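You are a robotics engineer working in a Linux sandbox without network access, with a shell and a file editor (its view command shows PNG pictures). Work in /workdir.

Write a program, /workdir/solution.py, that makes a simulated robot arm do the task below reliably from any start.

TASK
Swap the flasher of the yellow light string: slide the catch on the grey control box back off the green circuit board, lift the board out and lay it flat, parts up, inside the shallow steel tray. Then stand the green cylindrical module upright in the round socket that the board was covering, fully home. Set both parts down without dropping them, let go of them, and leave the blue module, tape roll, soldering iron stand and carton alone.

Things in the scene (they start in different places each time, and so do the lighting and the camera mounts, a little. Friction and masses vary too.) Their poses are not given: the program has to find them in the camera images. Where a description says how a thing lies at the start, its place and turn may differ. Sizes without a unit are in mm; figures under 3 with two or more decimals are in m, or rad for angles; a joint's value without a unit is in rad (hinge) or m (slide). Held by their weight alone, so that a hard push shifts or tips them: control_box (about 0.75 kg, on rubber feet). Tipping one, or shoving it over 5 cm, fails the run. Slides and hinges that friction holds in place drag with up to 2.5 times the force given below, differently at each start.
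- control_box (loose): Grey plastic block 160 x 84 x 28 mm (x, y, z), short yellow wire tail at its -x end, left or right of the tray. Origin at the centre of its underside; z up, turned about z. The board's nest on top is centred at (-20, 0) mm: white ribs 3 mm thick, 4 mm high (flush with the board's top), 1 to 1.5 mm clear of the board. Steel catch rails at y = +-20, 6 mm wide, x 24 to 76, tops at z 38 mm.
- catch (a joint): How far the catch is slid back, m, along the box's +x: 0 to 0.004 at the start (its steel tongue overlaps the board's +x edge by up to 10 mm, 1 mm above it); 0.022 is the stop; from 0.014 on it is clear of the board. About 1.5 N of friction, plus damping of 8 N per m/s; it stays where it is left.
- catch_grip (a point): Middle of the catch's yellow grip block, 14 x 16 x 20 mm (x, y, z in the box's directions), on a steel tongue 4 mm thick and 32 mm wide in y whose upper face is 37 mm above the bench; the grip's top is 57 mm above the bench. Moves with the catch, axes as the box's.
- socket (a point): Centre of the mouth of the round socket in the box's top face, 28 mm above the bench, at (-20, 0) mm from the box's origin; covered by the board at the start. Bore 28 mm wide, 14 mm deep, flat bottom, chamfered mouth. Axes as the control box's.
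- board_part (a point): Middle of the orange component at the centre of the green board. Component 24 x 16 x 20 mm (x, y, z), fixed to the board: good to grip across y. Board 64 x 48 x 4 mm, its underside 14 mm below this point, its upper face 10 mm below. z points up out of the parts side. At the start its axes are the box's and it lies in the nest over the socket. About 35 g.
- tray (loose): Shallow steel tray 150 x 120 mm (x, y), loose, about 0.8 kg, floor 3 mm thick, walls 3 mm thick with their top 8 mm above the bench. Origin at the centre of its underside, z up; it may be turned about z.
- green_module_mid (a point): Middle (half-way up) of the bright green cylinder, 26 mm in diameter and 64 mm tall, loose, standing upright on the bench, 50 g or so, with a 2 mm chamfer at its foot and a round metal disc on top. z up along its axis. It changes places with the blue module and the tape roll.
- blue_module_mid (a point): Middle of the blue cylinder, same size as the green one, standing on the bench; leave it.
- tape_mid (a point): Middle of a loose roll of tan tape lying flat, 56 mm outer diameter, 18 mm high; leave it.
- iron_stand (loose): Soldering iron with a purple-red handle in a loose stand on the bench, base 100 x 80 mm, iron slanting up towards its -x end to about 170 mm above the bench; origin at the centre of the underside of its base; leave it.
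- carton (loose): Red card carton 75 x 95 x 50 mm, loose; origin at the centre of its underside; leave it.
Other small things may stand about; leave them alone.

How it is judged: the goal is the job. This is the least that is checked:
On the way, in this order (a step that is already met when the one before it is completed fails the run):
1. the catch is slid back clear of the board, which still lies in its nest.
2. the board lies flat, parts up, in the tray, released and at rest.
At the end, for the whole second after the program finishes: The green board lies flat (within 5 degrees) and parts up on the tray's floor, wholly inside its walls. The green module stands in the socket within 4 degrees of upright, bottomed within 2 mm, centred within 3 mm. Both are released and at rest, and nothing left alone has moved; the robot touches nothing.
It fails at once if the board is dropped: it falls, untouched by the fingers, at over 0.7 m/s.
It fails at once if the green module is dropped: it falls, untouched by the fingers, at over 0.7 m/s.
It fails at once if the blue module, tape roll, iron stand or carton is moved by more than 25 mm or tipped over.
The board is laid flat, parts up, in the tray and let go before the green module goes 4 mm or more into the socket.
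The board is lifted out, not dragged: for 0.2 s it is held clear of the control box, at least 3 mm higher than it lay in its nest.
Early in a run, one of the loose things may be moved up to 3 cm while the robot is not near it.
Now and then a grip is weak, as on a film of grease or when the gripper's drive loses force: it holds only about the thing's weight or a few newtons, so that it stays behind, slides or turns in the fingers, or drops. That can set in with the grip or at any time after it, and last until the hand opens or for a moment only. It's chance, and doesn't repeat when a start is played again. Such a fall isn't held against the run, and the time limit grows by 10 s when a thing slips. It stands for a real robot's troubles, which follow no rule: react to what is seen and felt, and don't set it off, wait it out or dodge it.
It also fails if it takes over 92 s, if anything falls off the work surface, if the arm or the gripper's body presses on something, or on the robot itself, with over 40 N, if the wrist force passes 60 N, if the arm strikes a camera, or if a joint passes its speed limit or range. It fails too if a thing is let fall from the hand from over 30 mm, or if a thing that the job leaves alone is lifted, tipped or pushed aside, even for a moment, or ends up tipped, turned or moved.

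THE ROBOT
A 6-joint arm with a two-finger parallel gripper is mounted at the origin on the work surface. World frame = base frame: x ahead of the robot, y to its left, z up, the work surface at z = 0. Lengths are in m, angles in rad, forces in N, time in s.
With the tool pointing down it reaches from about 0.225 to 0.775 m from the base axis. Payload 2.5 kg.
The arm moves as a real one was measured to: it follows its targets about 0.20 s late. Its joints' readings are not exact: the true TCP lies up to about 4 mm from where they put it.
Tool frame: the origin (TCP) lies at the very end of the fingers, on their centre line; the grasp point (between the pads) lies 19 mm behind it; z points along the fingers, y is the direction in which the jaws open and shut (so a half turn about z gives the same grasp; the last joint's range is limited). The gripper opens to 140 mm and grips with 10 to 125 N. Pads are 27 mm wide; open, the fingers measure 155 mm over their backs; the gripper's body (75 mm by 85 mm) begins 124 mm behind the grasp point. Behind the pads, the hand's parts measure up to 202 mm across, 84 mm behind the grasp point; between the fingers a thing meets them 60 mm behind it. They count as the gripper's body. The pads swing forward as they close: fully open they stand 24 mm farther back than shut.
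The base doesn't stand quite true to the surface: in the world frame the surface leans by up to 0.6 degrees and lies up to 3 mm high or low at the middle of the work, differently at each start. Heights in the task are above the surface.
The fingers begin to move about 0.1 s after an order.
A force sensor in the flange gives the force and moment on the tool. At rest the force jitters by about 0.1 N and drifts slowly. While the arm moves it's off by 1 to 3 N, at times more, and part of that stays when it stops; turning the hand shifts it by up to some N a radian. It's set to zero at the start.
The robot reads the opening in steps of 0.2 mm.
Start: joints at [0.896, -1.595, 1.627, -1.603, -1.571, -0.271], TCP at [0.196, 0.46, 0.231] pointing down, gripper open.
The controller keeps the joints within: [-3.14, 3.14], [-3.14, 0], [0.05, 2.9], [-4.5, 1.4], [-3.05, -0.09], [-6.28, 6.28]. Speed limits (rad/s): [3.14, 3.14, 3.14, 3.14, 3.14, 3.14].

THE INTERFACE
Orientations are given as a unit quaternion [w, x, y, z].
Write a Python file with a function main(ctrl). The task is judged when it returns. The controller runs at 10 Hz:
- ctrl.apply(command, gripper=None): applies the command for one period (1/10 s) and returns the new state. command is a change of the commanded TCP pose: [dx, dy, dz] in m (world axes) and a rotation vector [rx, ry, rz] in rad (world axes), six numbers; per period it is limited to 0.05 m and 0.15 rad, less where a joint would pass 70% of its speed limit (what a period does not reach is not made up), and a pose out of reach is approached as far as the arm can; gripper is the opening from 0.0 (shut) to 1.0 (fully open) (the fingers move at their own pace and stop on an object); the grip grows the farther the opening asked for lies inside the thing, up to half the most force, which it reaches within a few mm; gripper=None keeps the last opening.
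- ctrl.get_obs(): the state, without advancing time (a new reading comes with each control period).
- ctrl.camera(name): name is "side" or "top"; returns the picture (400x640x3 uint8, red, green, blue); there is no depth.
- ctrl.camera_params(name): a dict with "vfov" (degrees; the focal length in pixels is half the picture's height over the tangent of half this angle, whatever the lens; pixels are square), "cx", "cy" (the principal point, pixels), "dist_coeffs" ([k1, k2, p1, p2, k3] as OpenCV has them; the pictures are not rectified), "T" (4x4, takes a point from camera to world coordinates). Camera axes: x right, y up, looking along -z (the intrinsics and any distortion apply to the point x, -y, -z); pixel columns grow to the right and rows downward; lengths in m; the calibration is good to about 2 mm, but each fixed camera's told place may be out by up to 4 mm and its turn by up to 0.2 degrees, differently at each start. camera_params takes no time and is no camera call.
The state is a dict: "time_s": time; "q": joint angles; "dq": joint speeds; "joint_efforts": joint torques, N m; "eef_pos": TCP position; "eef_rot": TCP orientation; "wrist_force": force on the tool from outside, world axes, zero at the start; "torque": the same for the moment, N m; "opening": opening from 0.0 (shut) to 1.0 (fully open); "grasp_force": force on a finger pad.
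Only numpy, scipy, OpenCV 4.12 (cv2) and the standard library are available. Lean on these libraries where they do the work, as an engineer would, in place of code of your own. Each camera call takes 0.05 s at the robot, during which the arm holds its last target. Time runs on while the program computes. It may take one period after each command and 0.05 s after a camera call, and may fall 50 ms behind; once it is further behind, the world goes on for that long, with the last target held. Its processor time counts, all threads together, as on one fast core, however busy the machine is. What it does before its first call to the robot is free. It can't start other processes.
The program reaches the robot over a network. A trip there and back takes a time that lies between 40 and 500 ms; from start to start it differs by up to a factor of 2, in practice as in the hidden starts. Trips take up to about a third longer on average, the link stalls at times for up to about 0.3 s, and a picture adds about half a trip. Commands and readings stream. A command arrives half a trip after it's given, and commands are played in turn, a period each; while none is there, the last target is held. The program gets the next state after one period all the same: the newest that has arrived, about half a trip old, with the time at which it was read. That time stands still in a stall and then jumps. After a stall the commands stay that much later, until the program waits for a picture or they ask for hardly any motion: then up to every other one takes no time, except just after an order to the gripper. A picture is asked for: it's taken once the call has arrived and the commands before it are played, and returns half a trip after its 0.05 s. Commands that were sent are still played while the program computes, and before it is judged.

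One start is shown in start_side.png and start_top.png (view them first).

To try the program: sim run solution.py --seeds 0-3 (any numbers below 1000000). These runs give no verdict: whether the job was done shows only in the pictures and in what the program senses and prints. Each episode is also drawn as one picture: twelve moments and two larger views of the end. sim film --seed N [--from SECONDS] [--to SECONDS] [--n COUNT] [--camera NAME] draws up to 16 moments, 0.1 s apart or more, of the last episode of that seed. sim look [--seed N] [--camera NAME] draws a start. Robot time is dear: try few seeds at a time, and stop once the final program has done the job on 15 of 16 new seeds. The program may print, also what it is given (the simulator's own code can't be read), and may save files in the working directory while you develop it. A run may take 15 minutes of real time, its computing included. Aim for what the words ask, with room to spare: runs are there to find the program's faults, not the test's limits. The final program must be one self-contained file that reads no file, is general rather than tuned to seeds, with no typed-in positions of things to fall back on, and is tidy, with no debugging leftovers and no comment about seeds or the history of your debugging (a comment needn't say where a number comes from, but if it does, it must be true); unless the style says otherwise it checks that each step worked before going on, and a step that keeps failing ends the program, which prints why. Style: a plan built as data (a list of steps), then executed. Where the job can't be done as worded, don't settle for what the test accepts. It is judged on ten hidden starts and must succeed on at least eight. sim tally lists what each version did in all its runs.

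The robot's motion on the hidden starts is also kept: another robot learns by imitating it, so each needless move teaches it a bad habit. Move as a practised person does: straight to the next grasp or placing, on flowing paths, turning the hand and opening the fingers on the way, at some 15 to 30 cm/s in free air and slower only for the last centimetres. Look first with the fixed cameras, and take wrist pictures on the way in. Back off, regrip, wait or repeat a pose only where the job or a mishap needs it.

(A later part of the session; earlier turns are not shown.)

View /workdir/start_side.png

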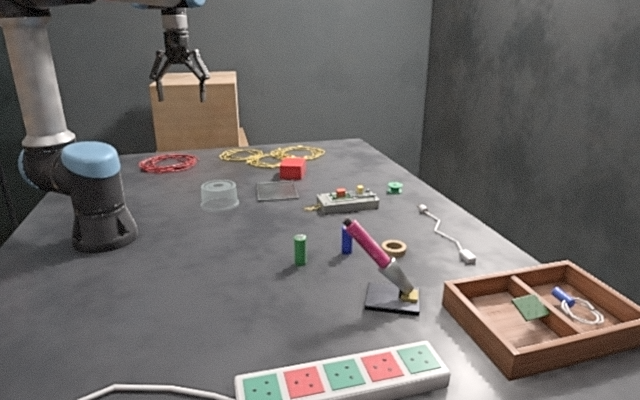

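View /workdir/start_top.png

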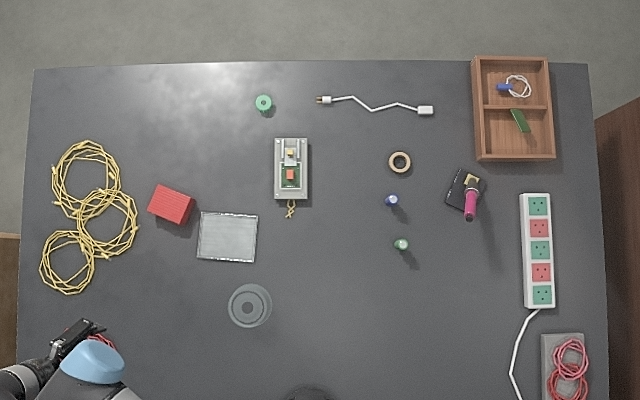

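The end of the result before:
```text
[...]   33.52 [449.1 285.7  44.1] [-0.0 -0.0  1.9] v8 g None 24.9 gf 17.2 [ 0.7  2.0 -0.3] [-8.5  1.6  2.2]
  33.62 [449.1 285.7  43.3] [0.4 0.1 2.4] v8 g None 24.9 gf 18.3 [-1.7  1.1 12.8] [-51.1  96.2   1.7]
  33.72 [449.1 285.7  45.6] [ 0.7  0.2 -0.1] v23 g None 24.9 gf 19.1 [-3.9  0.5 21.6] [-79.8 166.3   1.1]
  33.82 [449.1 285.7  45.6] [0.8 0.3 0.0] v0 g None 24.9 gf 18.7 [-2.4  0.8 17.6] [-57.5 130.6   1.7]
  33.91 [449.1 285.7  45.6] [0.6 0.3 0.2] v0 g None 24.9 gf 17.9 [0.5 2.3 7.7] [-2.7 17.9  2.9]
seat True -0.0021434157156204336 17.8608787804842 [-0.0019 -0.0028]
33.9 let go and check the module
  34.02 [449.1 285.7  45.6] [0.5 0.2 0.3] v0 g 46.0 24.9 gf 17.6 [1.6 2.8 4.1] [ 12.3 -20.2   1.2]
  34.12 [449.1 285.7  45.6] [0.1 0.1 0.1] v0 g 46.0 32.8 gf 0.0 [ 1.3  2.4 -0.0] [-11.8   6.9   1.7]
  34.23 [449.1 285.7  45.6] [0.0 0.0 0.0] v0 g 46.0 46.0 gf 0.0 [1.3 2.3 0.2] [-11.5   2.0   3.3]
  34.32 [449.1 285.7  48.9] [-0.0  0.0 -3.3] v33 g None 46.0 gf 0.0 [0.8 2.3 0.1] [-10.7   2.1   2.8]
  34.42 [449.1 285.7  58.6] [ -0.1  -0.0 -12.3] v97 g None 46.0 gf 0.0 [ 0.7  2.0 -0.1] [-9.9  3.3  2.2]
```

```bash
cd /workdir; cat dev/part_arm.py; cat dev/head.py
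```

```bash
cd /workdir; cat dev/part_job.py
```

```text
# ---------------------------------------------------------------- motion

def pointing_down(yaw):
    """The hand's orientation with the fingers down and the jaws across the direction yaw."""
    return Rotation.from_euler("xz", [np.pi, yaw])


def leaning(side, yaw=np.pi / 2):
    """The hand's orientation with the jaws along x and its body leaning 45 degrees towards +y (side 1) or -y (-1)."""
    return Rotation.from_euler("x", -side * np.pi / 4) * pointing_down(yaw)


def smoothstep(u):
    u = np.clip(u, 0, 1)
    return u * u * (3 - 2 * u)


def rounded_path(corners, radius):
    """Points, about a millimetre apart, along the corners' polygon with each corner rounded off."""
    corners = np.array(corners)
    corners = corners[np.r_[True, np.linalg.norm(np.diff(corners, axis=0), axis=1) > 1e-5]]
    points, t = [corners[0]], np.linspace(0, 1, 60)[:, None]
    for a, b, c in zip(corners, corners[1:], corners[2:]):
        enter = b + (a - b) * min(0.5, radius / np.linalg.norm(a - b))
        leave = b + (c - b) * min(0.5, radius / np.linalg.norm(c - b))
        points.extend((1 - t) ** 2 * enter + 2 * t * (1 - t) * b + t ** 2 * leave)
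    points = np.array(points + [corners[-1]])
    s = np.r_[0, np.cumsum(np.linalg.norm(np.diff(points, axis=0), axis=1))]
    even = np.linspace(0, s[-1], int(s[-1] / 0.001) + 4)
    return np.array([np.interp(even, s, axis) for axis in points.T]).T, even


def timed(points, lengths, top_speed, start_speed, end_speed, slow_start, slow_end):
    """The distance along a path at the end of each period. slow_start and slow_end are (length, speed)."""
    ds = lengths[1]
    bend = np.linalg.norm(np.gradient(np.gradient(points, ds, axis=0), ds, axis=0), axis=1)
    speed = np.minimum(top_speed, np.sqrt(ACCELERATION / (ndimage.uniform_filter1d(bend, 9) + 1e-6)))
    speed = np.where(lengths < slow_start[0], np.minimum(speed, slow_start[1]), speed)
    speed = np.where(lengths > lengths[-1] - slow_end[0], np.minimum(speed, slow_end[1]), speed)
    speed[0], speed[-1] = start_speed, end_speed
    gain = 2 * ACCELERATION * lengths
    squared = np.minimum(np.minimum.accumulate(speed ** 2 - gain) + gain,
                         np.minimum.accumulate((speed ** 2 + gain)[::-1])[::-1] - gain)
    speed = np.sqrt(np.maximum(squared, 0))
    times = np.r_[0, np.cumsum(2 * ds / (speed[1:] + speed[:-1]))]
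    return np.interp(np.linspace(0, times[-1], int(np.ceil(times[-1] / PERIOD)) + 1)[1:], times, lengths)


def clearance(tcp, orientation, balls):
    """The least gap between the hand and the balls (x, y, z, radius)."""
    local = orientation.inv().apply(balls[:, :3] - tcp)
    gaps = [np.linalg.norm(np.maximum(np.abs(local + [0, 0, (near + far) / 2]) - [x, y, (far - near) / 2], 0), axis=1)
            for x, y, near, far in HAND_BOXES]
    return np.min(gaps - balls[:, 3])


class Arm:
    """Streams poses to the controller, and keeps the pose last commanded and the latest readings."""

    def __init__(self, ctrl):
        self.ctrl = ctrl
        self.state = ctrl.get_obs()
        self.position = np.array(self.state["eef_pos"], float)
        self.orientation = Rotation.from_quat(self.state["eef_rot"], scalar_first=True)
        self.fresh = True
        self.last_held_at, self.unloaded, self.least_pad_force = self.position, self.wrench, 0.0
        self.wrenches = deque([self.wrench] * 8, maxlen=8)

    @property
    def wrench(self):
        return np.r_[self.state["wrist_force"], self.state["torque"]]

    @property
    def opening(self):
        return self.state["opening"] * FULL_OPENING

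    @property
    def pad_force(self):
        return self.state["grasp_force"]

    @property
    def holding(self):
        return self.pad_force > 0.5

    @property
    def yaw(self):
        x_axis = self.orientation.apply([1, 0, 0])
        return np.arctan2(x_axis[1], x_axis[0])

    def nearest_yaw(self, yaw, period=np.pi):
        return self.yaw + wrap(yaw - self.yaw, period)

    def resting_wrench(self):
        return np.median(np.array(self.wrenches)[-5:], axis=0)

    def step(self, position=None, orientation=None, opening=None):
        position = self.position if position is None else np.array(position, float)
        orientation = self.orientation if orientation is None else orientation
        command = np.r_[position - self.position, (orientation * self.orientation.inv()).as_rotvec()]
        before = self.state["time_s"]
        self.state = self.ctrl.apply(command, None if opening is None else opening / FULL_OPENING)
        self.fresh = self.state["time_s"] - before > 0.7 * PERIOD
        self.position, self.orientation = position, orientation
        self.wrenches.append(self.wrench)
        self.least_pad_force = min(self.least_pad_force, self.pad_force)
        if self.holding:
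            self.last_held_at = np.array(self.state["eef_pos"])

    def wait(self, periods):
        for _ in range(periods):
            self.step()

    def await_reading(self):
        """Hold still while the link stalls, so as not to feel one's way on old readings."""
        for _ in range(6):
            if self.fresh:
                break
            self.step()

    def sideways_push(self, rest):
        """The level force on the fingertips, from the wrist's moment, which shows it more finely than its force."""
        return np.cross([0, 0, 1], self.wrench[3:] - rest[3:]) / WRIST_HEIGHT

    def halt(self):
        """Stop where the arm is, not at the target it lags behind."""
        back = self.state["eef_pos"] - self.position
        self.step(self.position + back * min(1, 0.025 / (np.linalg.norm(back) + 1e-9)))

    def settle(self, tolerance=0.0015):
        for _ in range(10):
            if np.linalg.norm(self.state["eef_pos"] - self.position) < tolerance:
                break
            self.step()

    def route(self, corners, orientation=None, start_speed=0.0, end_speed=0.0, slow_start=(0, 0), slow_end=(0, 0),
              turn_between=(0.0, 0.0)):
        """The pose for each period of a smooth move by way of the corners. The hand turns on the way, except in
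        the first and last stretch, whose lengths are turn_between."""
        points, lengths = rounded_path([self.position, *corners], CORNER_RADIUS)
        turn = np.zeros(3) if orientation is None else (orientation * self.orientation.inv()).as_rotvec()
        first, last = np.minimum(turn_between, 0.3 * lengths[-1])
        span = lengths[-1] - first - last
        top_speed = min(CRUISE, TURN_RATE * span / (1.5 * np.linalg.norm(turn) + 1e-9))
        along = timed(points, lengths, top_speed, min(start_speed, top_speed), end_speed, slow_start, slow_end)
        positions = np.array([np.interp(along, lengths, axis) for axis in points.T]).T
        return [(p, Rotation.from_rotvec(turn * u) * self.orientation)
                for p, u in zip(positions, smoothstep((along - first) / span))]

    def follow(self, poses, opening=None, carrying=None, bump=BUMP_FORCE):
        """Play a route. A bump, or the loss of the thing named by carrying, is a mishap."""
        for position, orientation in poses:
            rest, stride = self.resting_wrench(), position - self.position
            self.step(position, orientation, opening)
            opening = None
            if np.linalg.norm(self.wrench[:3] - rest[:3]) > bump:
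                self.halt()
                raise Mishap("the hand bumped into something")
            if carrying and not self.holding:
                for share in (0.6, 0.3):
                    self.step(self.position + share * stride * [1, 1, stride[2] > 0])
                raise Mishap(f"the {carrying} slipped out of the fingers")

    def lift_off(self, poses, name, if_slack, if_snagged=None):
        """Play a route that starts by lifting a thing straight up. If the grip goes slack that early, or the
        thing is one that can snag and does, set it back; if_slack and if_snagged name the remedies."""
        start = self.position
        count = next(i for i, (position, _) in enumerate(poses) if position[2] > start[2] + 0.025)
        for position, orientation in poses[:count]:
            self.step(position, orientation)
            if if_snagged and self.unloaded[2] - self.wrench[2] > SNAG_FORCE:
                self.step(start + [0, 0, 0.002])
                self.wait(2)
                raise Mishap(f"something holds the {name} down", remedy=if_snagged)
            if self.pad_force < FIRM_GRIP:
                self.follow(self.route([start], slow_end=(0.005, 0.02)), bump=np.inf)
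                self.wait(2)
                self.release(self.opening + 0.020)
                raise Mishap(f"the grip on the {name} went slack", remedy=if_slack)
        self.follow(poses[count:], carrying=name)

    def close_on(self, width, name):
        """Close on a thing that is free to centre itself between the fingers."""
        self.unloaded = self.wrench
        for opening in np.arange(self.opening - 0.006, width, -0.006):
            self.step(opening=opening)
        self.squeeze(width, name)

    def close_by_feel(self, width, name):
        """Close on a fixed thing. If one finger touches first, centre the hand on the thing; returns that shift."""
        jaws = self.orientation.apply([0, 1, 0])
        rest, shift = self.wrench, np.zeros(3)
        for opening in np.arange(self.opening - 0.0025, width - 0.003, -0.0025):
            self.step(opening=max(opening, width))
            self.await_reading()
            push = self.sideways_push(rest) @ jaws
            print('DBG feel %.1f %.2f'%(self.opening*1e3,push))
            if abs(push) > 0.5:
                shift = jaws * (np.sign(push) * max(self.opening - width, 0) / 2 + push / SIDEWAYS_STIFFNESS)
                self.step(self.position + shift, opening=self.opening)
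                self.settle(0.0015)
                break
        self.squeeze(width, name)
        return shift

    def squeeze(self, width, name):
        for _ in range(5):
            self.step(opening=width - SQUEEZE)
            self.await_reading()
            if self.pad_force > FIRM_GRIP:
                break
        self.least_pad_force = self.pad_force
        if not self.holding:
            raise Mishap(f"the fingers closed without meeting the {name}")

    def release(self, opening):
        for _ in range(8):
            self.step(opening=opening)
            if self.opening > opening - 0.006:
                break
        self.wrenches.extend([self.wrench] * 5)

    def lower_to_touch(self, expected, give_way=False):
        """Go down slowly until something bears the hand, and ease off. Returns whether anything did.
        With give_way, a push from the side is taken for a chamfer and followed."""
        self.await_reading()
        free, push = None, np.zeros(3)
        while self.position[2] > expected - 0.012:
            rest = np.median(self.wrenches, axis=0)
            speed = TOUCH_SPEED * (1 if self.position[2] < expected + 0.006 or push.any() else 1.5)
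            if self.pad_force < FIRM_GRIP and self.position[2] < expected + 0.010:
                # It is the fingertips themselves that will land, and they are stiffer than a gripped thing.
                speed = TOUCH_SPEED / 2
            self.step(self.position + 0.8 * np.clip(push, -4, 4) / SIDEWAYS_STIFFNESS - [0, 0, speed * PERIOD])
            self.await_reading()
            if give_way:
                free = self.wrench if free is None else free
                push = self.sideways_push(free)
                push *= np.linalg.norm(push) > 0.8
            if self.wrench[2] - rest[2] > TOUCH_FORCE + 1.5 * min(np.linalg.norm(push), 4):
                self.step([*self.position[:2], min(self.state["eef_pos"][2] - 0.0001, self.position[2] + 0.004)])
                if self.wrench[2] - rest[2] > 0.6 * TOUCH_FORCE:
                    self.wait(2)
                    return True
        self.halt()
        return False

    def sidestep(self, xy):
        """Move level to xy, a short way off. If something resists, go back and return False."""
        start, rest = self.position, self.wrench
        count = int(np.linalg.norm(xy - start[:2]) / 0.0015) + 1
        for share in np.minimum(np.arange(1, count + 3) / count, 1):
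            self.step(start + share * np.r_[xy - start[:2], 0])
            if np.linalg.norm(self.sideways_push(rest)) > 1.5:
                self.step(start)
                self.wait(3)
                return False
        return True


"""Swap the flasher: slide the catch back, move the board to the tray, stand the green module in the socket.

Things are found with the top camera. The first touch of a finger on the catch tells how far the arm's
frame lies from the camera's, and both parts are set down by feel. The job is the list PLAN at the end.
Lengths are in m, angles in rad, forces in N; a pose on the bench is (x, y, yaw).
"""
from collections import Counter, deque, namedtuple

import cv2
import numpy as np
from scipy import ndimage, optimize
from scipy.spatial.transform import Rotation

# The things. Positions on the box are measured from the socket, heights from the bench.
BOX_HALF, BOX_MIDDLE, BOX_TOP = np.array([0.080, 0.042]), np.array([0.020, 0.0]), 0.028
NEST_HALF = np.array([0.03475, 0.02675])  # to the middle of the ribs
SOCKET_FLOOR = 0.014
CATCH_HALF, CATCH_X, CATCH_TOP, TONGUE_TOP = np.array([0.007, 0.008]), 0.055, 0.057, 0.037
CATCH_GOAL, CATCH_CLEAR = 0.0195, 0.0155  # the travel aimed at, and the least that is accepted
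BOARD_HALF, BOARD_THICK = np.array([0.032, 0.024]), 0.004
PART_WIDTH, PART_TOP = 0.016, 0.024  # the board's component; its top is measured from the board's underside
TRAY_HALF, TRAY_WALL, TRAY_RIM, TRAY_FLOOR = np.array([0.075, 0.060]), 0.003, 0.008, 0.003
MODULE_RADIUS, MODULE_HEIGHT, MODULE_CAP_RADIUS = 0.013, 0.064, 0.010
IRON_HANDLE_HEIGHTS = (0.071, 0.147)
BENCH_LEAN = np.radians(0.6)
CORNERS = np.array([[1, 1], [1, -1], [-1, -1], [-1, 1]])

# The robot.
PERIOD = 0.1
REACH = (0.225, 0.775)
FULL_OPENING = 0.140
WRIST_HEIGHT, WRIST_INSET, WRIST_OFFSET = 0.344, 0.100, 0.134
SIDEWAYS_STIFFNESS, VERTICAL_STIFFNESS = 5000.0, 10000.0  # N/m
# The hand, opened for the module, as boxes: half sizes across and along the jaws, and the span behind the TCP.
HAND_BOXES = [(0.014, 0.034, 0.0, 0.050), (0.020, 0.055, 0.050, 0.075), (0.020, 0.080, 0.075, 0.143),
              (0.045, 0.045, 0.143, 0.400)]
# Where the hand can lean sideways without the wrist meeting the upper arm or running out of reach.
LEAN_X_RANGE, LEAN_Y_LIMIT = (0.39, 0.58), 0.22

# Moving and gripping.
CRUISE, NEAR_SPEED, TOUCH_SPEED = 0.27, 0.06, 0.008
ACCELERATION, TURN_RATE, CORNER_RADIUS = 0.7, 1.0, 0.045
BUMP_FORCE, TOUCH_FORCE, SNAG_FORCE, HOLD_DOWN_FORCE = 10.0, 2.0, 3.5, 13.0
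PART_OPENING, MODULE_OPENING = 0.036, 0.046
SQUEEZE, FIRM_GRIP = 0.0017, 8.0  # how far the fingers are asked inside a thing; the least pad force of a sound grip
CATCH_GRIP_HEIGHT, BOARD_GRIP_HEIGHT, MODULE_GRIP_HEIGHT = 0.046, 0.012, 0.034  # TCP above the box's or part's base
FINGERTIP_GAP = 0.004  # TCP above the bench when gripping a module that lies on its side
CLEAR_HEIGHT, LOOK_HEIGHT = 0.085, 0.200
# Where to try again, in the box's frame, when the module lands on the socket's rim.
SOCKET_SEARCH = [(0.0045, 0), (-0.0045, 0), (-0.009, 0), (0.009, 0), (0, 0.0045), (0, -0.0045)]

COLOUR_BLUR = 1.2  # pixels
MAX_TRIES = 4


class Mishap(Exception):
    """A step didn't work; remedy names the step to go on with, if not the step's usual one."""

    def __init__(self, reason, remedy=None):
        super().__init__(reason)
        self.remedy = remedy
```

```text
# ---------------------------------------------------------------- the job

class Job:
    """What is known of the scene, in the top camera's frame, and the steps of the plan."""

    def __init__(self, ctrl):
        self.ctrl, self.arm = ctrl, Arm(ctrl)
        self.cameras = {name: Camera(ctrl.camera_params(name)) for name in ("top", "side")}
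        self.socket = self.tray = self.board = self.module = self.module_start = self.blue = self.iron = None
        self.travel = self.fallen = self.first_view = self.side_view = None
        self.board_height = BOX_TOP
        self.module_is_fresh = self.slid_firmly = False
        self.offset = np.zeros(2)

    # ---- looking

    def picture(self, name="top"):
        image = self.ctrl.camera(name)
        self.arm.state = self.ctrl.get_obs()
        return View(self.cameras[name], image)

    def at(self, xy, z):
        """The arm's coordinates for a place seen by the top camera."""
        return np.r_[np.asarray(xy[:2]) + self.offset, z]

    def in_view(self, points, tcp=None):
        return not arm_hides(self.cameras["top"], self.arm.state["eef_pos"] if tcp is None else tcp, points)

    def box_points(self):
        return with_z(placed(self.socket, np.r_[CORNERS * NEST_HALF, [[0, 0], [CATCH_X + 0.02, 0]]]), BOX_TOP)

    @staticmethod
    def surroundings(xy, radius):
        return with_z(np.r_[[xy[:2]], xy[:2] + circle(radius, 8)], BOX_TOP)

    def height_at(self, xy):
        """The height of the surface that a thing lying at xy rests on."""
        if inside(np.r_[placed(self.socket, BOX_MIDDLE), self.socket[2]], BOX_HALF, xy):
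            return BOX_TOP
        return TRAY_FLOOR if inside(self.tray, TRAY_HALF, xy) else 0.0

    def track_box(self, view):
        """Follow the box, if it shows, with the board in its nest."""
        socket = find_box(view)
        if socket is not None:
            self.socket, self.travel = socket, catch_travel(view, socket)
            self.board, self.board_height = socket, BOX_TOP
        print('DBG box',socket,self.travel)
        return socket is not None

    def track_open_box(self, view):
        """Follow the box, if it shows, by its nest and rim alone."""
        if self.in_view(self.surroundings(self.socket, 0.035)):
            socket, quality = find_open_box(view, self.socket)
            print('DBG openbox',socket-self.socket,quality)
            if quality > 0.75:
                self.socket = socket

    def track_loose_things(self, view):
        """Follow the tray, the modules and the iron, as far as they show."""
        tray, share = find_tray(view, self.tray)
        if share > 0.6:
            self.tray = tray
        module = find_standing_module(view, self.height_at)
        print('DBG t=%.1f tray'%self.arm.state['time_s'],tray,round(share,2),'module',module,module is not None and self.in_view(self.surroundings(module, 0.018)))
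        # A partly hidden module is placed less well, so that only counts if it has plainly moved.
        if module is not None and (self.module is None or self.in_view(self.surroundings(module, 0.018))
                                   or np.linalg.norm(module - self.module) > 0.005):
            self.module, self.module_is_fresh = module, True
        for name, find in (("blue", find_blue_module), ("iron", find_iron)):
            balls = getattr(self, name)
            if balls is None or self.in_view(balls[:, :3]):
                found = find(view)
                setattr(self, name, balls if found is None else found)

    def step_aside(self, points, height=LOOK_HEIGHT):
        """Rise, move the least that lets the top camera see the points, and look."""
        here = self.arm.position
        height = max(height, here[2])
        spots = (np.r_[here[:2] + step, height] for radius in np.arange(0, 0.5, 0.03) for step in circle(radius))

        def suits(spot):
            return (spot[0] > 0.15 and 0.33 < np.hypot(*spot[:2]) < 0.70 and self.in_view(points, spot)
                    and clearance(spot, self.arm.orientation, self.obstacles()) > 0.03)

        spot = next(filter(suits, spots), None)
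        if spot is None:
            raise Mishap("the arm has nowhere to stand out of the camera's way")
        if np.linalg.norm(spot - here) > 0.001:
            self.arm.follow(self.arm.route([[*here[:2], max(here[2], height - 0.03)], spot]))
        self.arm.settle(0.008)
        return self.picture()

    # ---- moving

    def hop(self, target, height, yaw, **how):
        """A route up to that height, across while the hand turns, and down to the target."""
        here = self.arm.position
        corners = [[*here[:2], max(height, here[2])], [*target[:2], height], target]
        upright = 0.8 * (height - min(height, here[2])), 0.8 * (height - target[2])
        return self.arm.route(corners, pointing_down(yaw), turn_between=upright, **how)

    def set_down_route(self, target, grip_height, yaw, **how):
        """A hop for a held thing that ends at feeling speed, above the target by what the bench's lean may take."""
        doubt = 0.003 + BENCH_LEAN * np.linalg.norm((target - self.arm.position)[:2])
        return self.hop(target + [0, 0, doubt], CLEAR_HEIGHT + grip_height, yaw,
                        end_speed=TOUCH_SPEED, slow_end=(0.010, 0.5 * NEAR_SPEED), **how)

    def obstacles(self):
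        rim = placed(self.socket, outline(*BOX_HALF, 6)[0].reshape(-1, 2) + BOX_MIDDLE)
        box = np.c_[with_z(rim, BOX_TOP - 0.010), np.full(len(rim), 0.010)]
        return np.concatenate([balls for balls in (box, self.blue, self.iron) if balls is not None])

    def roomiest_yaw(self, tcp):
        """The yaw nearest to the box's that leaves the hand room to come down at tcp."""
        balls, box_yaw = self.obstacles(), self.arm.nearest_yaw(self.socket[2])

        def merit(turn):
            hand = pointing_down(box_yaw + turn)
            room = min(clearance(tcp + [0, 0, lift], hand, balls) for lift in (0, 0.03, 0.06, 0.09))
            return min(room, 0.024) - 0.004 * abs(turn)

        turn = max(np.radians(np.arange(-90, 91, 10)), key=merit)
        print('DBG yaw',turn,merit(turn),merit(0))
        return self.arm.nearest_yaw(box_yaw + turn)

    # ---- steps

    def survey(self):
        view = self.first_view = self.picture()
        self.side_view = self.picture("side")
        if not self.track_box(view):
            raise Mishap("the control box with its board isn't to be seen")
        self.tray, share = find_tray(view)
        if share < 0.7:
            raise Mishap("the tray isn't to be seen")
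        self.track_loose_things(view)
        if self.module is None:
            raise Mishap("the green module isn't to be seen")

    def look_for_box(self):
        self.arm.release(PART_OPENING)
        if not self.track_box(self.step_aside(self.box_points())):
            raise Mishap("the control box with its board isn't to be seen")
        if self.travel > CATCH_CLEAR:
            return "reach the board"
        self.side_view = self.picture("side")
        return None

    def grip_catch(self):
        arm, width = self.arm, 2 * CATCH_HALF[1]

        def approach(start_speed):
            grip = self.at(placed(self.socket, [CATCH_X + self.travel, 0]), CATCH_GRIP_HEIGHT)
            return arm.route([grip + [0, 0, 0.055], grip], pointing_down(arm.nearest_yaw(self.socket[2])),
                             start_speed=start_speed, slow_end=(0.015, NEAR_SPEED), turn_between=(0, 0.05))

        # The box may have been moved meanwhile: look again at the last point from which it shows, until it is still.
        poses = approach(0.0)
        shows = [i for i, (p, _) in enumerate(poses)
                 if np.linalg.norm(p - poses[-1][0]) > 0.12 and self.in_view(self.box_points(), p)]
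        if len(shows) > 3:
            arm.follow(poses[:shows[-1] + 1], PART_OPENING)
            for _ in range(6):
                before = self.socket
                self.track_box(self.picture())
                if np.linalg.norm((self.socket - before)[:2]) < 0.002:
                    break
                self.side_view = self.picture("side")
            poses = approach(0.15)
        arm.follow(poses, PART_OPENING)
        arm.settle()
        self.offset += arm.close_by_feel(width, "catch")[:2]
        print('DBG offset',self.offset)

    def slide_catch(self):
        """Slide the catch while bearing down on it, as the box's weight may not hold it against the catch's drag."""
        arm = self.arm
        stroke = (CATCH_GOAL - max(self.travel, 0)) * np.r_[heading(self.socket[2]), 0]
        sink = np.array([0, 0, HOLD_DOWN_FORCE / VERTICAL_STIFFNESS])
        arm.step(arm.position - sink)
        poses = arm.route([arm.position + stroke], slow_end=(0.03, 0.03))
        arm.follow(poses, carrying="catch", bump=2 * HOLD_DOWN_FORCE)
        arm.settle(0.002)
        arm.step(arm.position + sink)
        self.slid_firmly = arm.least_pad_force > FIRM_GRIP
        arm.release(PART_OPENING)

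    def reach_board(self):
        arm = self.arm
        grip, yaw = self.at(self.board, self.board_height + BOARD_GRIP_HEIGHT), arm.nearest_yaw(self.board[2])
        if arm.position[2] < CATCH_TOP:
            # From the catch, the open fingers pass on either side of its grip and of the board's component.
            poses = arm.route([0.35 * arm.position + 0.65 * grip + [0, 0, 0.012], grip])
        else:
            poses = self.hop(grip, CLEAR_HEIGHT, yaw, slow_end=(0.025, 0.5 * NEAR_SPEED))
        arm.follow(poses, PART_OPENING)

    def check_catch(self):
        """Check with the side camera that the catch slid, and not the fingers or the box. If its view is blocked,
        a firm grip throughout will do: the careful lift of the board is a second check."""
        if self.travel > CATCH_CLEAR:
            return
        view = self.picture("side")
        shift = catch_shift(self.side_view, view, self.socket, self.travel)
        if shift is None:
            if not self.slid_firmly:
                raise Mishap("the catch may have slipped in the fingers")
        elif max(self.travel, 0) + shift - box_shift(self.side_view, view, self.socket) < CATCH_CLEAR:
            raise Mishap("the catch didn't slide far enough")
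        self.travel = CATCH_GOAL

    def grip_board(self):
        self.module_is_fresh = False
        self.track_loose_things(self.picture())
        self.arm.settle()
        self.arm.close_on(PART_WIDTH, "board's component")

    def carry_board(self):
        floor, yaw = self.at(self.tray, TRAY_FLOOR + BOARD_GRIP_HEIGHT), self.arm.nearest_yaw(self.tray[2], np.pi / 2)
        self.arm.lift_off(self.set_down_route(floor, BOARD_GRIP_HEIGHT, yaw, slow_start=(0.006, 0.02)), "board",
                          if_slack="grip the board", if_snagged="look for the box")

    def lay_board(self):
        arm = self.arm
        arm.lower_to_touch(TRAY_FLOOR + BOARD_GRIP_HEIGHT)
        print('DBG lay',arm.state['eef_pos'][2]-TRAY_FLOOR-BOARD_GRIP_HEIGHT,arm.state['grasp_force'])
        if not arm.holding:
            raise Mishap("the board slipped out of the fingers")
        self.board, self.board_height = np.r_[self.tray[:2], arm.yaw], TRAY_FLOOR
        arm.step(opening=MODULE_OPENING)
        view = self.picture()
        self.track_loose_things(view)
        self.track_open_box(view)
        arm.release(MODULE_OPENING)

    def locate_board(self, view):
        """Find the board wherever it lies; returns whether it shows."""
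        board = find_board(view, BOX_TOP / 2)
        if board is not None:
            height = self.height_at(board[:2])
            board = find_board(view, height)
            if board is not None:
                self.board, self.board_height = board, height
        return board is not None

    def board_in_tray(self):
        return inside(self.tray, TRAY_HALF - TRAY_WALL - 0.002, placed(self.board, CORNERS * BOARD_HALF))

    def views_after_loss(self, last_seen):
        """Views of ever more of the bench round where a thing was last held, and of where it was last seen."""
        for radius in (0.06, 0.16):
            points = [self.surroundings(self.arm.last_held_at, r) for r in (radius / 2, radius)]
            view = self.step_aside(np.concatenate(points + [self.surroundings(last_seen, 0.04)]))
            self.track_loose_things(view)
            yield view

    def look_for_board(self):
        self.arm.release(PART_OPENING)
        if not any(self.locate_board(view) for view in self.views_after_loss(self.board)):
            raise Mishap("the board isn't to be seen lying parts up")
        return "reach the module" if self.board_in_tray() else None

    def reach_module(self):
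        arm = self.arm
        if not self.module_is_fresh:
            self.track_loose_things(self.step_aside(self.surroundings(self.module, 0.05), CLEAR_HEIGHT + 0.03))
        if not self.module_is_fresh:
            raise Mishap("the green module isn't to be seen")
        grip = self.at(self.module, self.module[2] + MODULE_GRIP_HEIGHT)
        height = self.module[2] + CLEAR_HEIGHT + 0.02
        arm.follow(self.hop(grip, height, self.roomiest_yaw(grip), slow_end=(0.036, 1.5 * NEAR_SPEED)), MODULE_OPENING)

    def check_board(self):
        view = self.picture()
        self.track_open_box(view)
        if self.in_view(self.surroundings(self.board, 0.045)):
            tray, share = find_tray(view, self.tray)
            self.tray = tray if share > 0.6 else self.tray
            if not (self.locate_board(view) and self.board_in_tray()):
                raise Mishap("the board doesn't lie in the tray")
            print('DBG board',self.board-self.tray)

    def grip_module(self):
        if self.module_start is None:
            self.module_start = self.module
        self.arm.settle()
        self.arm.close_on(2 * MODULE_RADIUS, "green module")

    def carry_module(self):
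        mouth, yaw = self.at(self.socket, BOX_TOP + MODULE_GRIP_HEIGHT), self.arm.nearest_yaw(self.socket[2])
        poses = self.set_down_route(mouth, MODULE_GRIP_HEIGHT, yaw)
        self.arm.lift_off(poses, "green module", if_slack="grip the module")

    def seat_module(self):
        """Lower the module until it bottoms. If it lands on the socket's rim instead, try close by."""
        arm, home = self.arm, SOCKET_FLOOR + MODULE_GRIP_HEIGHT
        spots = [self.at(placed(self.socket, step), 0)[:2] for step in SOCKET_SEARCH]
        while True:
            touched = arm.lower_to_touch(home, give_way=True)
            print('DBG seat',touched,arm.state['eef_pos'][2]-home,arm.pad_force,(arm.position-self.at(self.socket,0))[:2])
            if not arm.holding:
                raise Mishap("the green module slipped out of the fingers")
            if not touched or arm.state["eef_pos"][2] < home + (BOX_TOP - SOCKET_FLOOR) / 2:
                return
            if not spots:
                raise Mishap("the green module won't go into the socket", remedy="put the module back")
            arm.step(arm.position + [0, 0, 0.002])
            arm.wait(3)
            spot = spots.pop(0)
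            if not arm.sidestep(spot) and not arm.sidestep(2 * arm.position[:2] - spot):
                # Hemmed in both ways, so it is in the bore: it had slid down in the fingers, and has bottomed early.
                arm.lower_to_touch(arm.position[2] - 0.002)
                return

    def put_module_back(self):
        """Stand the module where it first stood, to take it afresh."""
        spot = self.at(self.module_start, MODULE_GRIP_HEIGHT)
        self.arm.follow(self.set_down_route(spot, MODULE_GRIP_HEIGHT, self.roomiest_yaw(spot)), carrying="green module")
        self.arm.lower_to_touch(MODULE_GRIP_HEIGHT)
        self.module = self.module_start

    def module_in_socket(self, view):
        self.track_open_box(view)
        xy, quality = fit_upright_module(view, self.socket[:2], SOCKET_FLOOR)
        print('DBG final',xy-self.socket[:2],quality)
        return quality > 0.7 and np.linalg.norm(xy - self.socket[:2]) < 0.003

    def leave_module(self):
        self.arm.release(MODULE_OPENING)
        if not self.module_in_socket(self.step_aside(self.surroundings(self.socket, 0.035), 0.15)):
            raise Mishap("the green module doesn't stand in the socket")

    def look_for_module(self):
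        self.arm.release(MODULE_OPENING)
        self.module_is_fresh = False
        for view in self.views_after_loss(self.module):
            if self.module_in_socket(view):
                return "let go and check the module"
            if self.module_is_fresh:
                return None
            self.fallen = find_lying_module(view, self.height_at)
            if self.fallen is not None:
                raise Mishap("the green module has fallen over", remedy="pick up the fallen module")
        raise Mishap("the green module isn't to be seen")

    def pick_up_fallen_module(self):
        arm, base = self.arm, self.height_at(self.fallen[:2])
        self.module = np.r_[self.fallen[:2], base]
        arm.follow(self.hop(self.at(self.fallen, base + 0.009), CLEAR_HEIGHT, arm.nearest_yaw(self.fallen[2]),
                            slow_end=(0.020, 0.5 * NEAR_SPEED)))
        arm.lower_to_touch(base)
        arm.step(arm.position + [0, 0, FINGERTIP_GAP])
        arm.wait(3)
        arm.close_on(2 * MODULE_RADIUS, "green module")

    def lay_module_end_on(self):
        """Lay the module on a free patch with one end towards the side camera, which can then tell cap from foot."""
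        arm = self.arm
        spot = free_spot(self.first_view, self.cameras["side"], self.obstacles())
        if spot is None:
            raise Mishap("there is no room to stand the green module up")
        poses = self.set_down_route(self.at(spot, FINGERTIP_GAP + 0.005), FINGERTIP_GAP, arm.nearest_yaw(np.pi / 2))
        arm.follow(poses, carrying="green module")
        arm.lower_to_touch(FINGERTIP_GAP)
        self.module = np.r_[spot, 0.0]
        arm.release(MODULE_OPENING + 0.010)

    def stand_module_up(self):
        """Grip the module with the hand leaning over its cap; leaning the other way then stands it on its foot."""
        arm, yaw = self.arm, self.arm.yaw
        axis = arm.position + [0, 0, MODULE_RADIUS - FINGERTIP_GAP]
        up = np.array([0, 0, 0.08])
        arm.follow(arm.route([axis + up]))
        side = -1 if cap_faces_camera(self.picture("side"), self.module[:2]) else 1
        arm.follow(arm.route([axis + 0.02 * up], leaning(side, yaw), slow_end=(0.015, 0.5 * NEAR_SPEED),
                             turn_between=(0, 0.02)))
        arm.settle()
        arm.close_on(2 * MODULE_RADIUS, "green module")
        standing = axis + [0, 0, MODULE_HEIGHT / 2 - MODULE_RADIUS]
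        arm.follow(arm.route([axis + up, standing + [0, 0, 0.008]], leaning(-side, yaw), end_speed=TOUCH_SPEED,
                             turn_between=(0.03, 0.01)), carrying="green module")
        arm.lower_to_touch(standing[2])
        arm.release(MODULE_OPENING + 0.010)
        arm.follow(arm.route([standing + up], pointing_down(yaw), turn_between=(0.02, 0)))


# After a mishap in a step, the step named as its remedy comes next. Remedies lead back into the plan.
Step = namedtuple("Step", "name action remedy then", defaults=[None])

PLAN = [
    Step("survey the bench", Job.survey, "survey the bench"),
    Step("grip the catch", Job.grip_catch, "look for the box"),
    Step("slide the catch back", Job.slide_catch, "look for the box"),
    Step("reach the board", Job.reach_board, "look for the board"),
    Step("check the catch", Job.check_catch, "look for the box"),
    Step("grip the board", Job.grip_board, "look for the board"),
    Step("carry the board", Job.carry_board, "look for the board"),
    Step("lay the board in the tray", Job.lay_board, "look for the board"),
    Step("reach the module", Job.reach_module, "look for the module"),
    Step("check the board", Job.check_board, "look for the board"),
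    Step("grip the module", Job.grip_module, "look for the module"),
    Step("carry the module", Job.carry_module, "look for the module"),
    Step("seat the module", Job.seat_module, "look for the module"),
    Step("let go and check the module", Job.leave_module, "look for the module"),
]

REMEDIES = [
    Step("look for the box", Job.look_for_box, "look for the box", then="grip the catch"),
    Step("look for the board", Job.look_for_board, "look for the board", then="reach the board"),
    Step("look for the module", Job.look_for_module, "look for the module", then="reach the module"),
    Step("put the module back", Job.put_module_back, "look for the module", then="look for the module"),
    Step("pick up the fallen module", Job.pick_up_fallen_module, "look for the module", then="lay the module end on"),
    Step("lay the module end on", Job.lay_module_end_on, "look for the module", then="stand the module up"),
    Step("stand the module up", Job.stand_module_up, "look for the module", then="look for the module"),
]


def execute(plan, remedies, job):
    """Run the plan. An action that finds later steps already done returns the name of the step to go on with."""
    steps = {step.name: step for step in plan + remedies}
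    successor = {step.name: following.name for step, following in zip(plan, plan[1:])}
    failures, name = Counter(), plan[0].name
    while name:
        step = steps[name]
        try:
            print('DBG %.1f'%job.arm.state['time_s'],step.name)
            name = step.action(job) or step.then or successor.get(name)
        except Mishap as mishap:
            failures[name] += 1
            print(f"Step '{name}' failed: {mishap}.")
            if failures[name] == MAX_TRIES:
                print(f"Giving up after {MAX_TRIES} tries.")
                return
            name = mishap.remedy or step.remedy
    print("Done: the board lies in the tray and the green module stands in the socket.")


def main(ctrl):
    execute(PLAN, REMEDIES, Job(ctrl))
```

```bash
cd /workdir; python3 dev/log.py -3; cat dev/log.py; cat dev/ed.py; sim tally | tail -40
```

```text
== data/run_4095891.pkl
0.0 survey the bench
box [0.6205 0.0515 5.8994] 0.002
standing 0.94
t=0.2 tray [0.5002 0.324  2.4309] 1.0 module [ 0.546  -0.2366  0.    ] True
0.2 grip the catch
box [0.6206 0.0515 5.8996] 0.00175
feel 36.0 -0.05
feel 36.0 -0.03
feel 33.6 -0.01
feel 31.0 -0.00
feel 28.5 -0.01
feel 26.1 -0.00
feel 23.5 -0.02
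feel 21.1 -2.03
offset [0.0011 0.0027]
5.7 slide the catch back
7.2 reach the board
7.9 check the catch
catch_shift -0.0 0.0038 0.98 0.018 0.97
box_shift -0.0001 0.87
8.1 grip the board
standing 0.94
t=8.2 tray [0.4915 0.3401 2.4266] 1.0 module [ 0.5459 -0.2366  0.    ] True
8.8 carry the board
11.6 lay the board in the tray
lay -0.00032135433494107427 19.482918977737427
standing 0.94
t=13.3 tray [0.4883 0.3303 2.5974] 0.47 module [ 0.546  -0.2366  0.    ] True
bore [-0.002  0.   ]
openbox [-0.0008 -0.0005 -0.0021] 0.9366251
13.5 reach the module
yaw 0.0 0.024 0.024
17.0 check the board
bore [0.002 0.   ]
openbox [ 0.0003 -0.     -0.0045] 0.8887467
board [ 0.0008 -0.002  -0.0055]
17.2 grip the module
17.8 carry the module
Step 'carry the module' failed: INJECTED topple.
26.7 look for the module
standing 0
t=28.3 tray [0.4915 0.3399 2.4301] 1.0 module None False
bore [0. 0.]
openbox [ 0.0001 -0.      0.0024] 0.8757367
final [0.0002 0.0001] 0.3812325725019534
Step 'look for the module' failed: the green module has fallen over.
28.3 pick up the fallen module
33.0 lay the module end on
spot [ 0.4  -0.03] [0.1551]
36.8 stand the module up
cap 0.8939935165498587 0.9729761722070345
48.5 look for the module
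standing 0.94
t=50.2 tray [0.4916 0.3399 2.4296] 1.0 module [ 0.3976 -0.0289  0.    ] True
bore [0. 0.]
openbox [-0.0002  0.      0.002 ] 0.9356551
final [0.0007 0.0007] 0.39624901028633164
50.2 reach the module
yaw 0.0 0.024 0.024
52.9 check the board
bore [0. 0.]
openbox [ 0.0004 -0.0001 -0.0026] 0.8788796
board [ 0.0019 -0.0006 -0.0196]
53.0 grip the module
53.7 carry the module
55.9 seat the module
seat True -2.3763020585196304e-05 18.94212344661355
58.5 let go and check the module
bore [-0.018  0.   ]
openbox [-0.0005  0.      0.0012] 0.94083923
final [ 0.0009 -0.0003] 0.9626167443848769
Done: the board lies in the tray and the green module stands in the socket.
== data/run_4134242.pkl
0.0 survey the bench
box [0.451  0.2855 5.9988] 0.0004375
standing 0.94
t=0.2 tray [0.549  0.0098 2.3467] 1.0 module [ 0.4884 -0.2005  0.    ] True
0.2 grip the catch
box [0.451  0.2854 5.999 ] 0.0003125
feel 36.0 0.02
feel 36.0 0.02
feel 33.4 -0.00
feel 31.0 0.03
feel 28.5 -0.00
feel 26.1 -0.01
feel 23.5 0.01
feel 21.1 0.01
feel 18.5 0.02
offset [0. 0.]
5.1 slide the catch back
6.6 reach the board
7.3 check the catch
catch_shift -0.0102 0.0034 0.78 0.0208 0.75
box_shift 0.0 0.98
7.5 grip the board
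standing 0.94
t=7.6 tray [0.5691 0.0184 2.3448] 1.0 module [ 0.4884 -0.2005  0.    ] True
8.3 carry the board
11.0 lay the board in the tray
lay 0.001950593736808965 18.10385227203369
standing 0.61
t=12.2 tray [0.5676 0.0158 2.3655] 0.35 module None False
bore [0. 0.]
openbox [ 0.     -0.     -0.0048] 0.93669707
12.4 reach the module
yaw 0.0 0.024 0.024
14.6 check the board
bore [0. 0.]
openbox [-0.      0.0001  0.0028] 0.94313276
board [-0.0016  0.0014  0.0232]
14.8 grip the module
15.4 carry the module
18.5 seat the module
seat True 0.011642071186683908 17.58394181728363 [0. 0.]
seat True 0.011794456273978862 17.733847349882126 [ 0.0043 -0.0013]
seat True 0.011634264235616025 17.724338583648205 [-0.0043  0.0013]
seat True 0.011714191461079743 17.835635282099247 [-0.0086  0.0025]
seat True 0.011863295214535871 17.739781066775322 [ 0.0086 -0.0025]
seat True 0.011827612819372016 17.754013314843178 [0.0013 0.0043]
seat True -0.0021434157156204336 17.8608787804842 [-0.0019 -0.0028]
33.9 let go and check the module
bore [-0.006 -0.01 ]
openbox [-0.     -0.     -0.0001] 0.9044312
final [ 0.0003 -0.0005] 0.9654148687089993
Done: the board lies in the tray and the green module stands in the socket.
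== data/run_4421363.pkl
0.0 survey the bench
box [0.635  0.1589 0.2975] 0.004562500000000001
standing 0.95
t=0.2 tray [ 0.5123 -0.0379  2.3634] 1.0 module [ 0.548  -0.2856  0.    ] True
0.2 grip the catch
box [0.635  0.1589 0.2974] 0.004562500000000001
feel 36.0 -0.03
feel 33.6 -0.04
feel 31.2 -0.03
feel 28.9 -0.05
feel 26.1 0.01
feel 23.7 -0.04
feel 21.1 -0.01
feel 18.5 -0.03
feel 16.1 1.87
offset [ 0.0001 -0.0004]
5.1 slide the catch back
6.4 reach the board
7.1 check the catch
catch_shift -0.0057 0.0023 0.97 0.0151 0.96
box_shift 0.0 0.95
7.3 grip the board
standing 0.95
t=7.5 tray [ 0.5117 -0.0396  2.3653] 0.66 module [ 0.5626 -0.3062  0.    ] True
8.1 carry the board
10.6 lay the board in the tray
lay -0.0009405654433278232 18.730705976486206
standing 0.95
t=12.3 tray [ 0.5145 -0.0387  2.3578] 0.5 module [ 0.5627 -0.3062  0.    ] True
bore [0.    0.002]
openbox [ 0.0002  0.0003 -0.0048] 0.9541702
12.5 reach the module
yaw 0.3490658503988659 0.022603736598404537 0.013524942466714724
14.9 check the board
bore [0.    0.002]
openbox [0. 0. 0.] 0.95934695
board [-0.0001 -0.0016 -1.578 ]
15.2 grip the module
15.9 carry the module
19.0 seat the module
seat True 0.015026314852292541 17.525166012346745 [0. 0.]
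seat True 0.014718463418474229 19.03660710901022 [0.0043 0.0013]
seat True 0.0012210198669779376 17.532832324504852 [-0.0043 -0.0013]
25.5 let go and check the module
bore [ 0.002 -0.02 ]
openbox [ 0.0001  0.     -0.0019] 0.9277682
final [0.0001 0.0008] 0.9230364236044049
Done: the board lies in the tray and the green module stands in the socket.
import pickle,sys,glob,os,numpy as np
def load(f):
    F=open(f,'rb');A=[]
    try:
        while F.peek(1): A.append(pickle.load(F))
    except Exception: pass
    return A
if __name__=='__main__':
    np.set_printoptions(precision=1,suppress=True,linewidth=200,floatmode='fixed')
    if sys.argv[1].startswith('-'): fs=sorted(glob.glob('data/run_*'),key=os.path.getmtime)[int(sys.argv[1]):]
    else: fs=['data/run_%s.pkl'%sys.argv[1]]
    t0,t1=map(float,sys.argv[2:4]) if len(sys.argv)>2 else (0,-1)
    for f in fs:
        print('==',f); t=0; p=None
        for a in load(f):
            if a[0]=='txt' and (t1<0 or t0<=t<=t1): print(a[1].replace('DBG ',''))
            if a[0]=='im' and p is None: p=a[2]['eef_pos'].copy()
            if a[0]=='st':
                o=a[3];t=o['time_s'];p=p+a[1][:3]
                if t0<=t<=t1: print('  %.2f'%t,p*1e3,(o['eef_pos']-p)*1e3,'v%.0f'%(np.linalg.norm(a[1][:3])*1e4),'g',a[2] and round(a[2]*140,1),'%.1f gf %.1f'%(o['opening']*140,o['grasp_force']),o['wrist_force'],o['torque']*100)
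class Ed:
    def __init__(s,f): s.f='/workdir/dev/'+f; s.s=open(s.f).read()
    def rep(s,a,b):
        assert a in s.s,a
        s.s=s.s.replace(a,b); s.save()
    def cut(s,a,b,new):
        i=s.s.index(a); j=s.s.index(b,i) if b else len(s.s); s.s=s.s[:i]+new+s.s[j:]; s.save()
    def save(s): open(s.f,'w').write(s.s)
H,V,A,J=Ed('head.py'),Ed('part_vision.py'),Ed('part_arm.py'),Ed('part_job.py')
versions 1-7: 18 runs
version 8, dev/lay.py: 1 runs, on seeds 4; peak wrist force 24 N, highest fall 0 mm, largest shift of a thing to be left alone 0 mm
version 9, dev/inj1.py: 1 runs, on seeds 10; peak wrist force 25 N, highest fall 0 mm, largest shift of a thing to be left alone 0 mm
version 10, dev/inj2.py: 1 runs, on seeds 7; peak wrist force 17 N, highest fall 0 mm, largest shift of a thing to be left alone 0 mm
version 11, dev/inj2.py: 1 runs, on seeds 4; peak wrist force 46 N, highest fall 0 mm, largest shift of a thing to be left alone 0 mm
version 12, dev/inj1.py: 1 runs, on seeds 11; peak wrist force 20 N, highest fall 0 mm, largest shift of a thing to be left alone 0 mm
version 13, dev/inj2.py: 1 runs, on seeds 0; peak wrist force 37 N, highest fall 1 mm, largest shift of a thing to be left alone 0 mm
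version 14, dev/inj1.py: 1 runs, on seeds 12; peak wrist force 31 N, highest fall 0 mm, largest shift of a thing to be left alone 0 mm
version 15, dev/inj2.py: 1 runs, on seeds 4; peak wrist force 40 N, highest fall 2 mm, largest shift of a thing to be left alone 0 mm
version 16, dev/inj1.py: 1 runs, on seeds 12; peak wrist force 38 N, highest fall 0 mm, largest shift of a thing to be left alone 0 mm
version 17, dev/inj2.py: 1 runs, on seeds 4; peak wrist force 35 N, highest fall 2 mm, largest shift of a thing to be left alone 0 mm
version 18, dev/inj1.py: 1 runs, on seeds 12; peak wrist force 24 N, highest fall 0 mm, largest shift of a thing to be left alone 0 mm
version 19, dev/inj2.py: 1 runs, on seeds 13; peak wrist force 32 N, highest fall 0 mm, largest shift of a thing to be left alone 0 mm
The program as it stands hasn't run.
```

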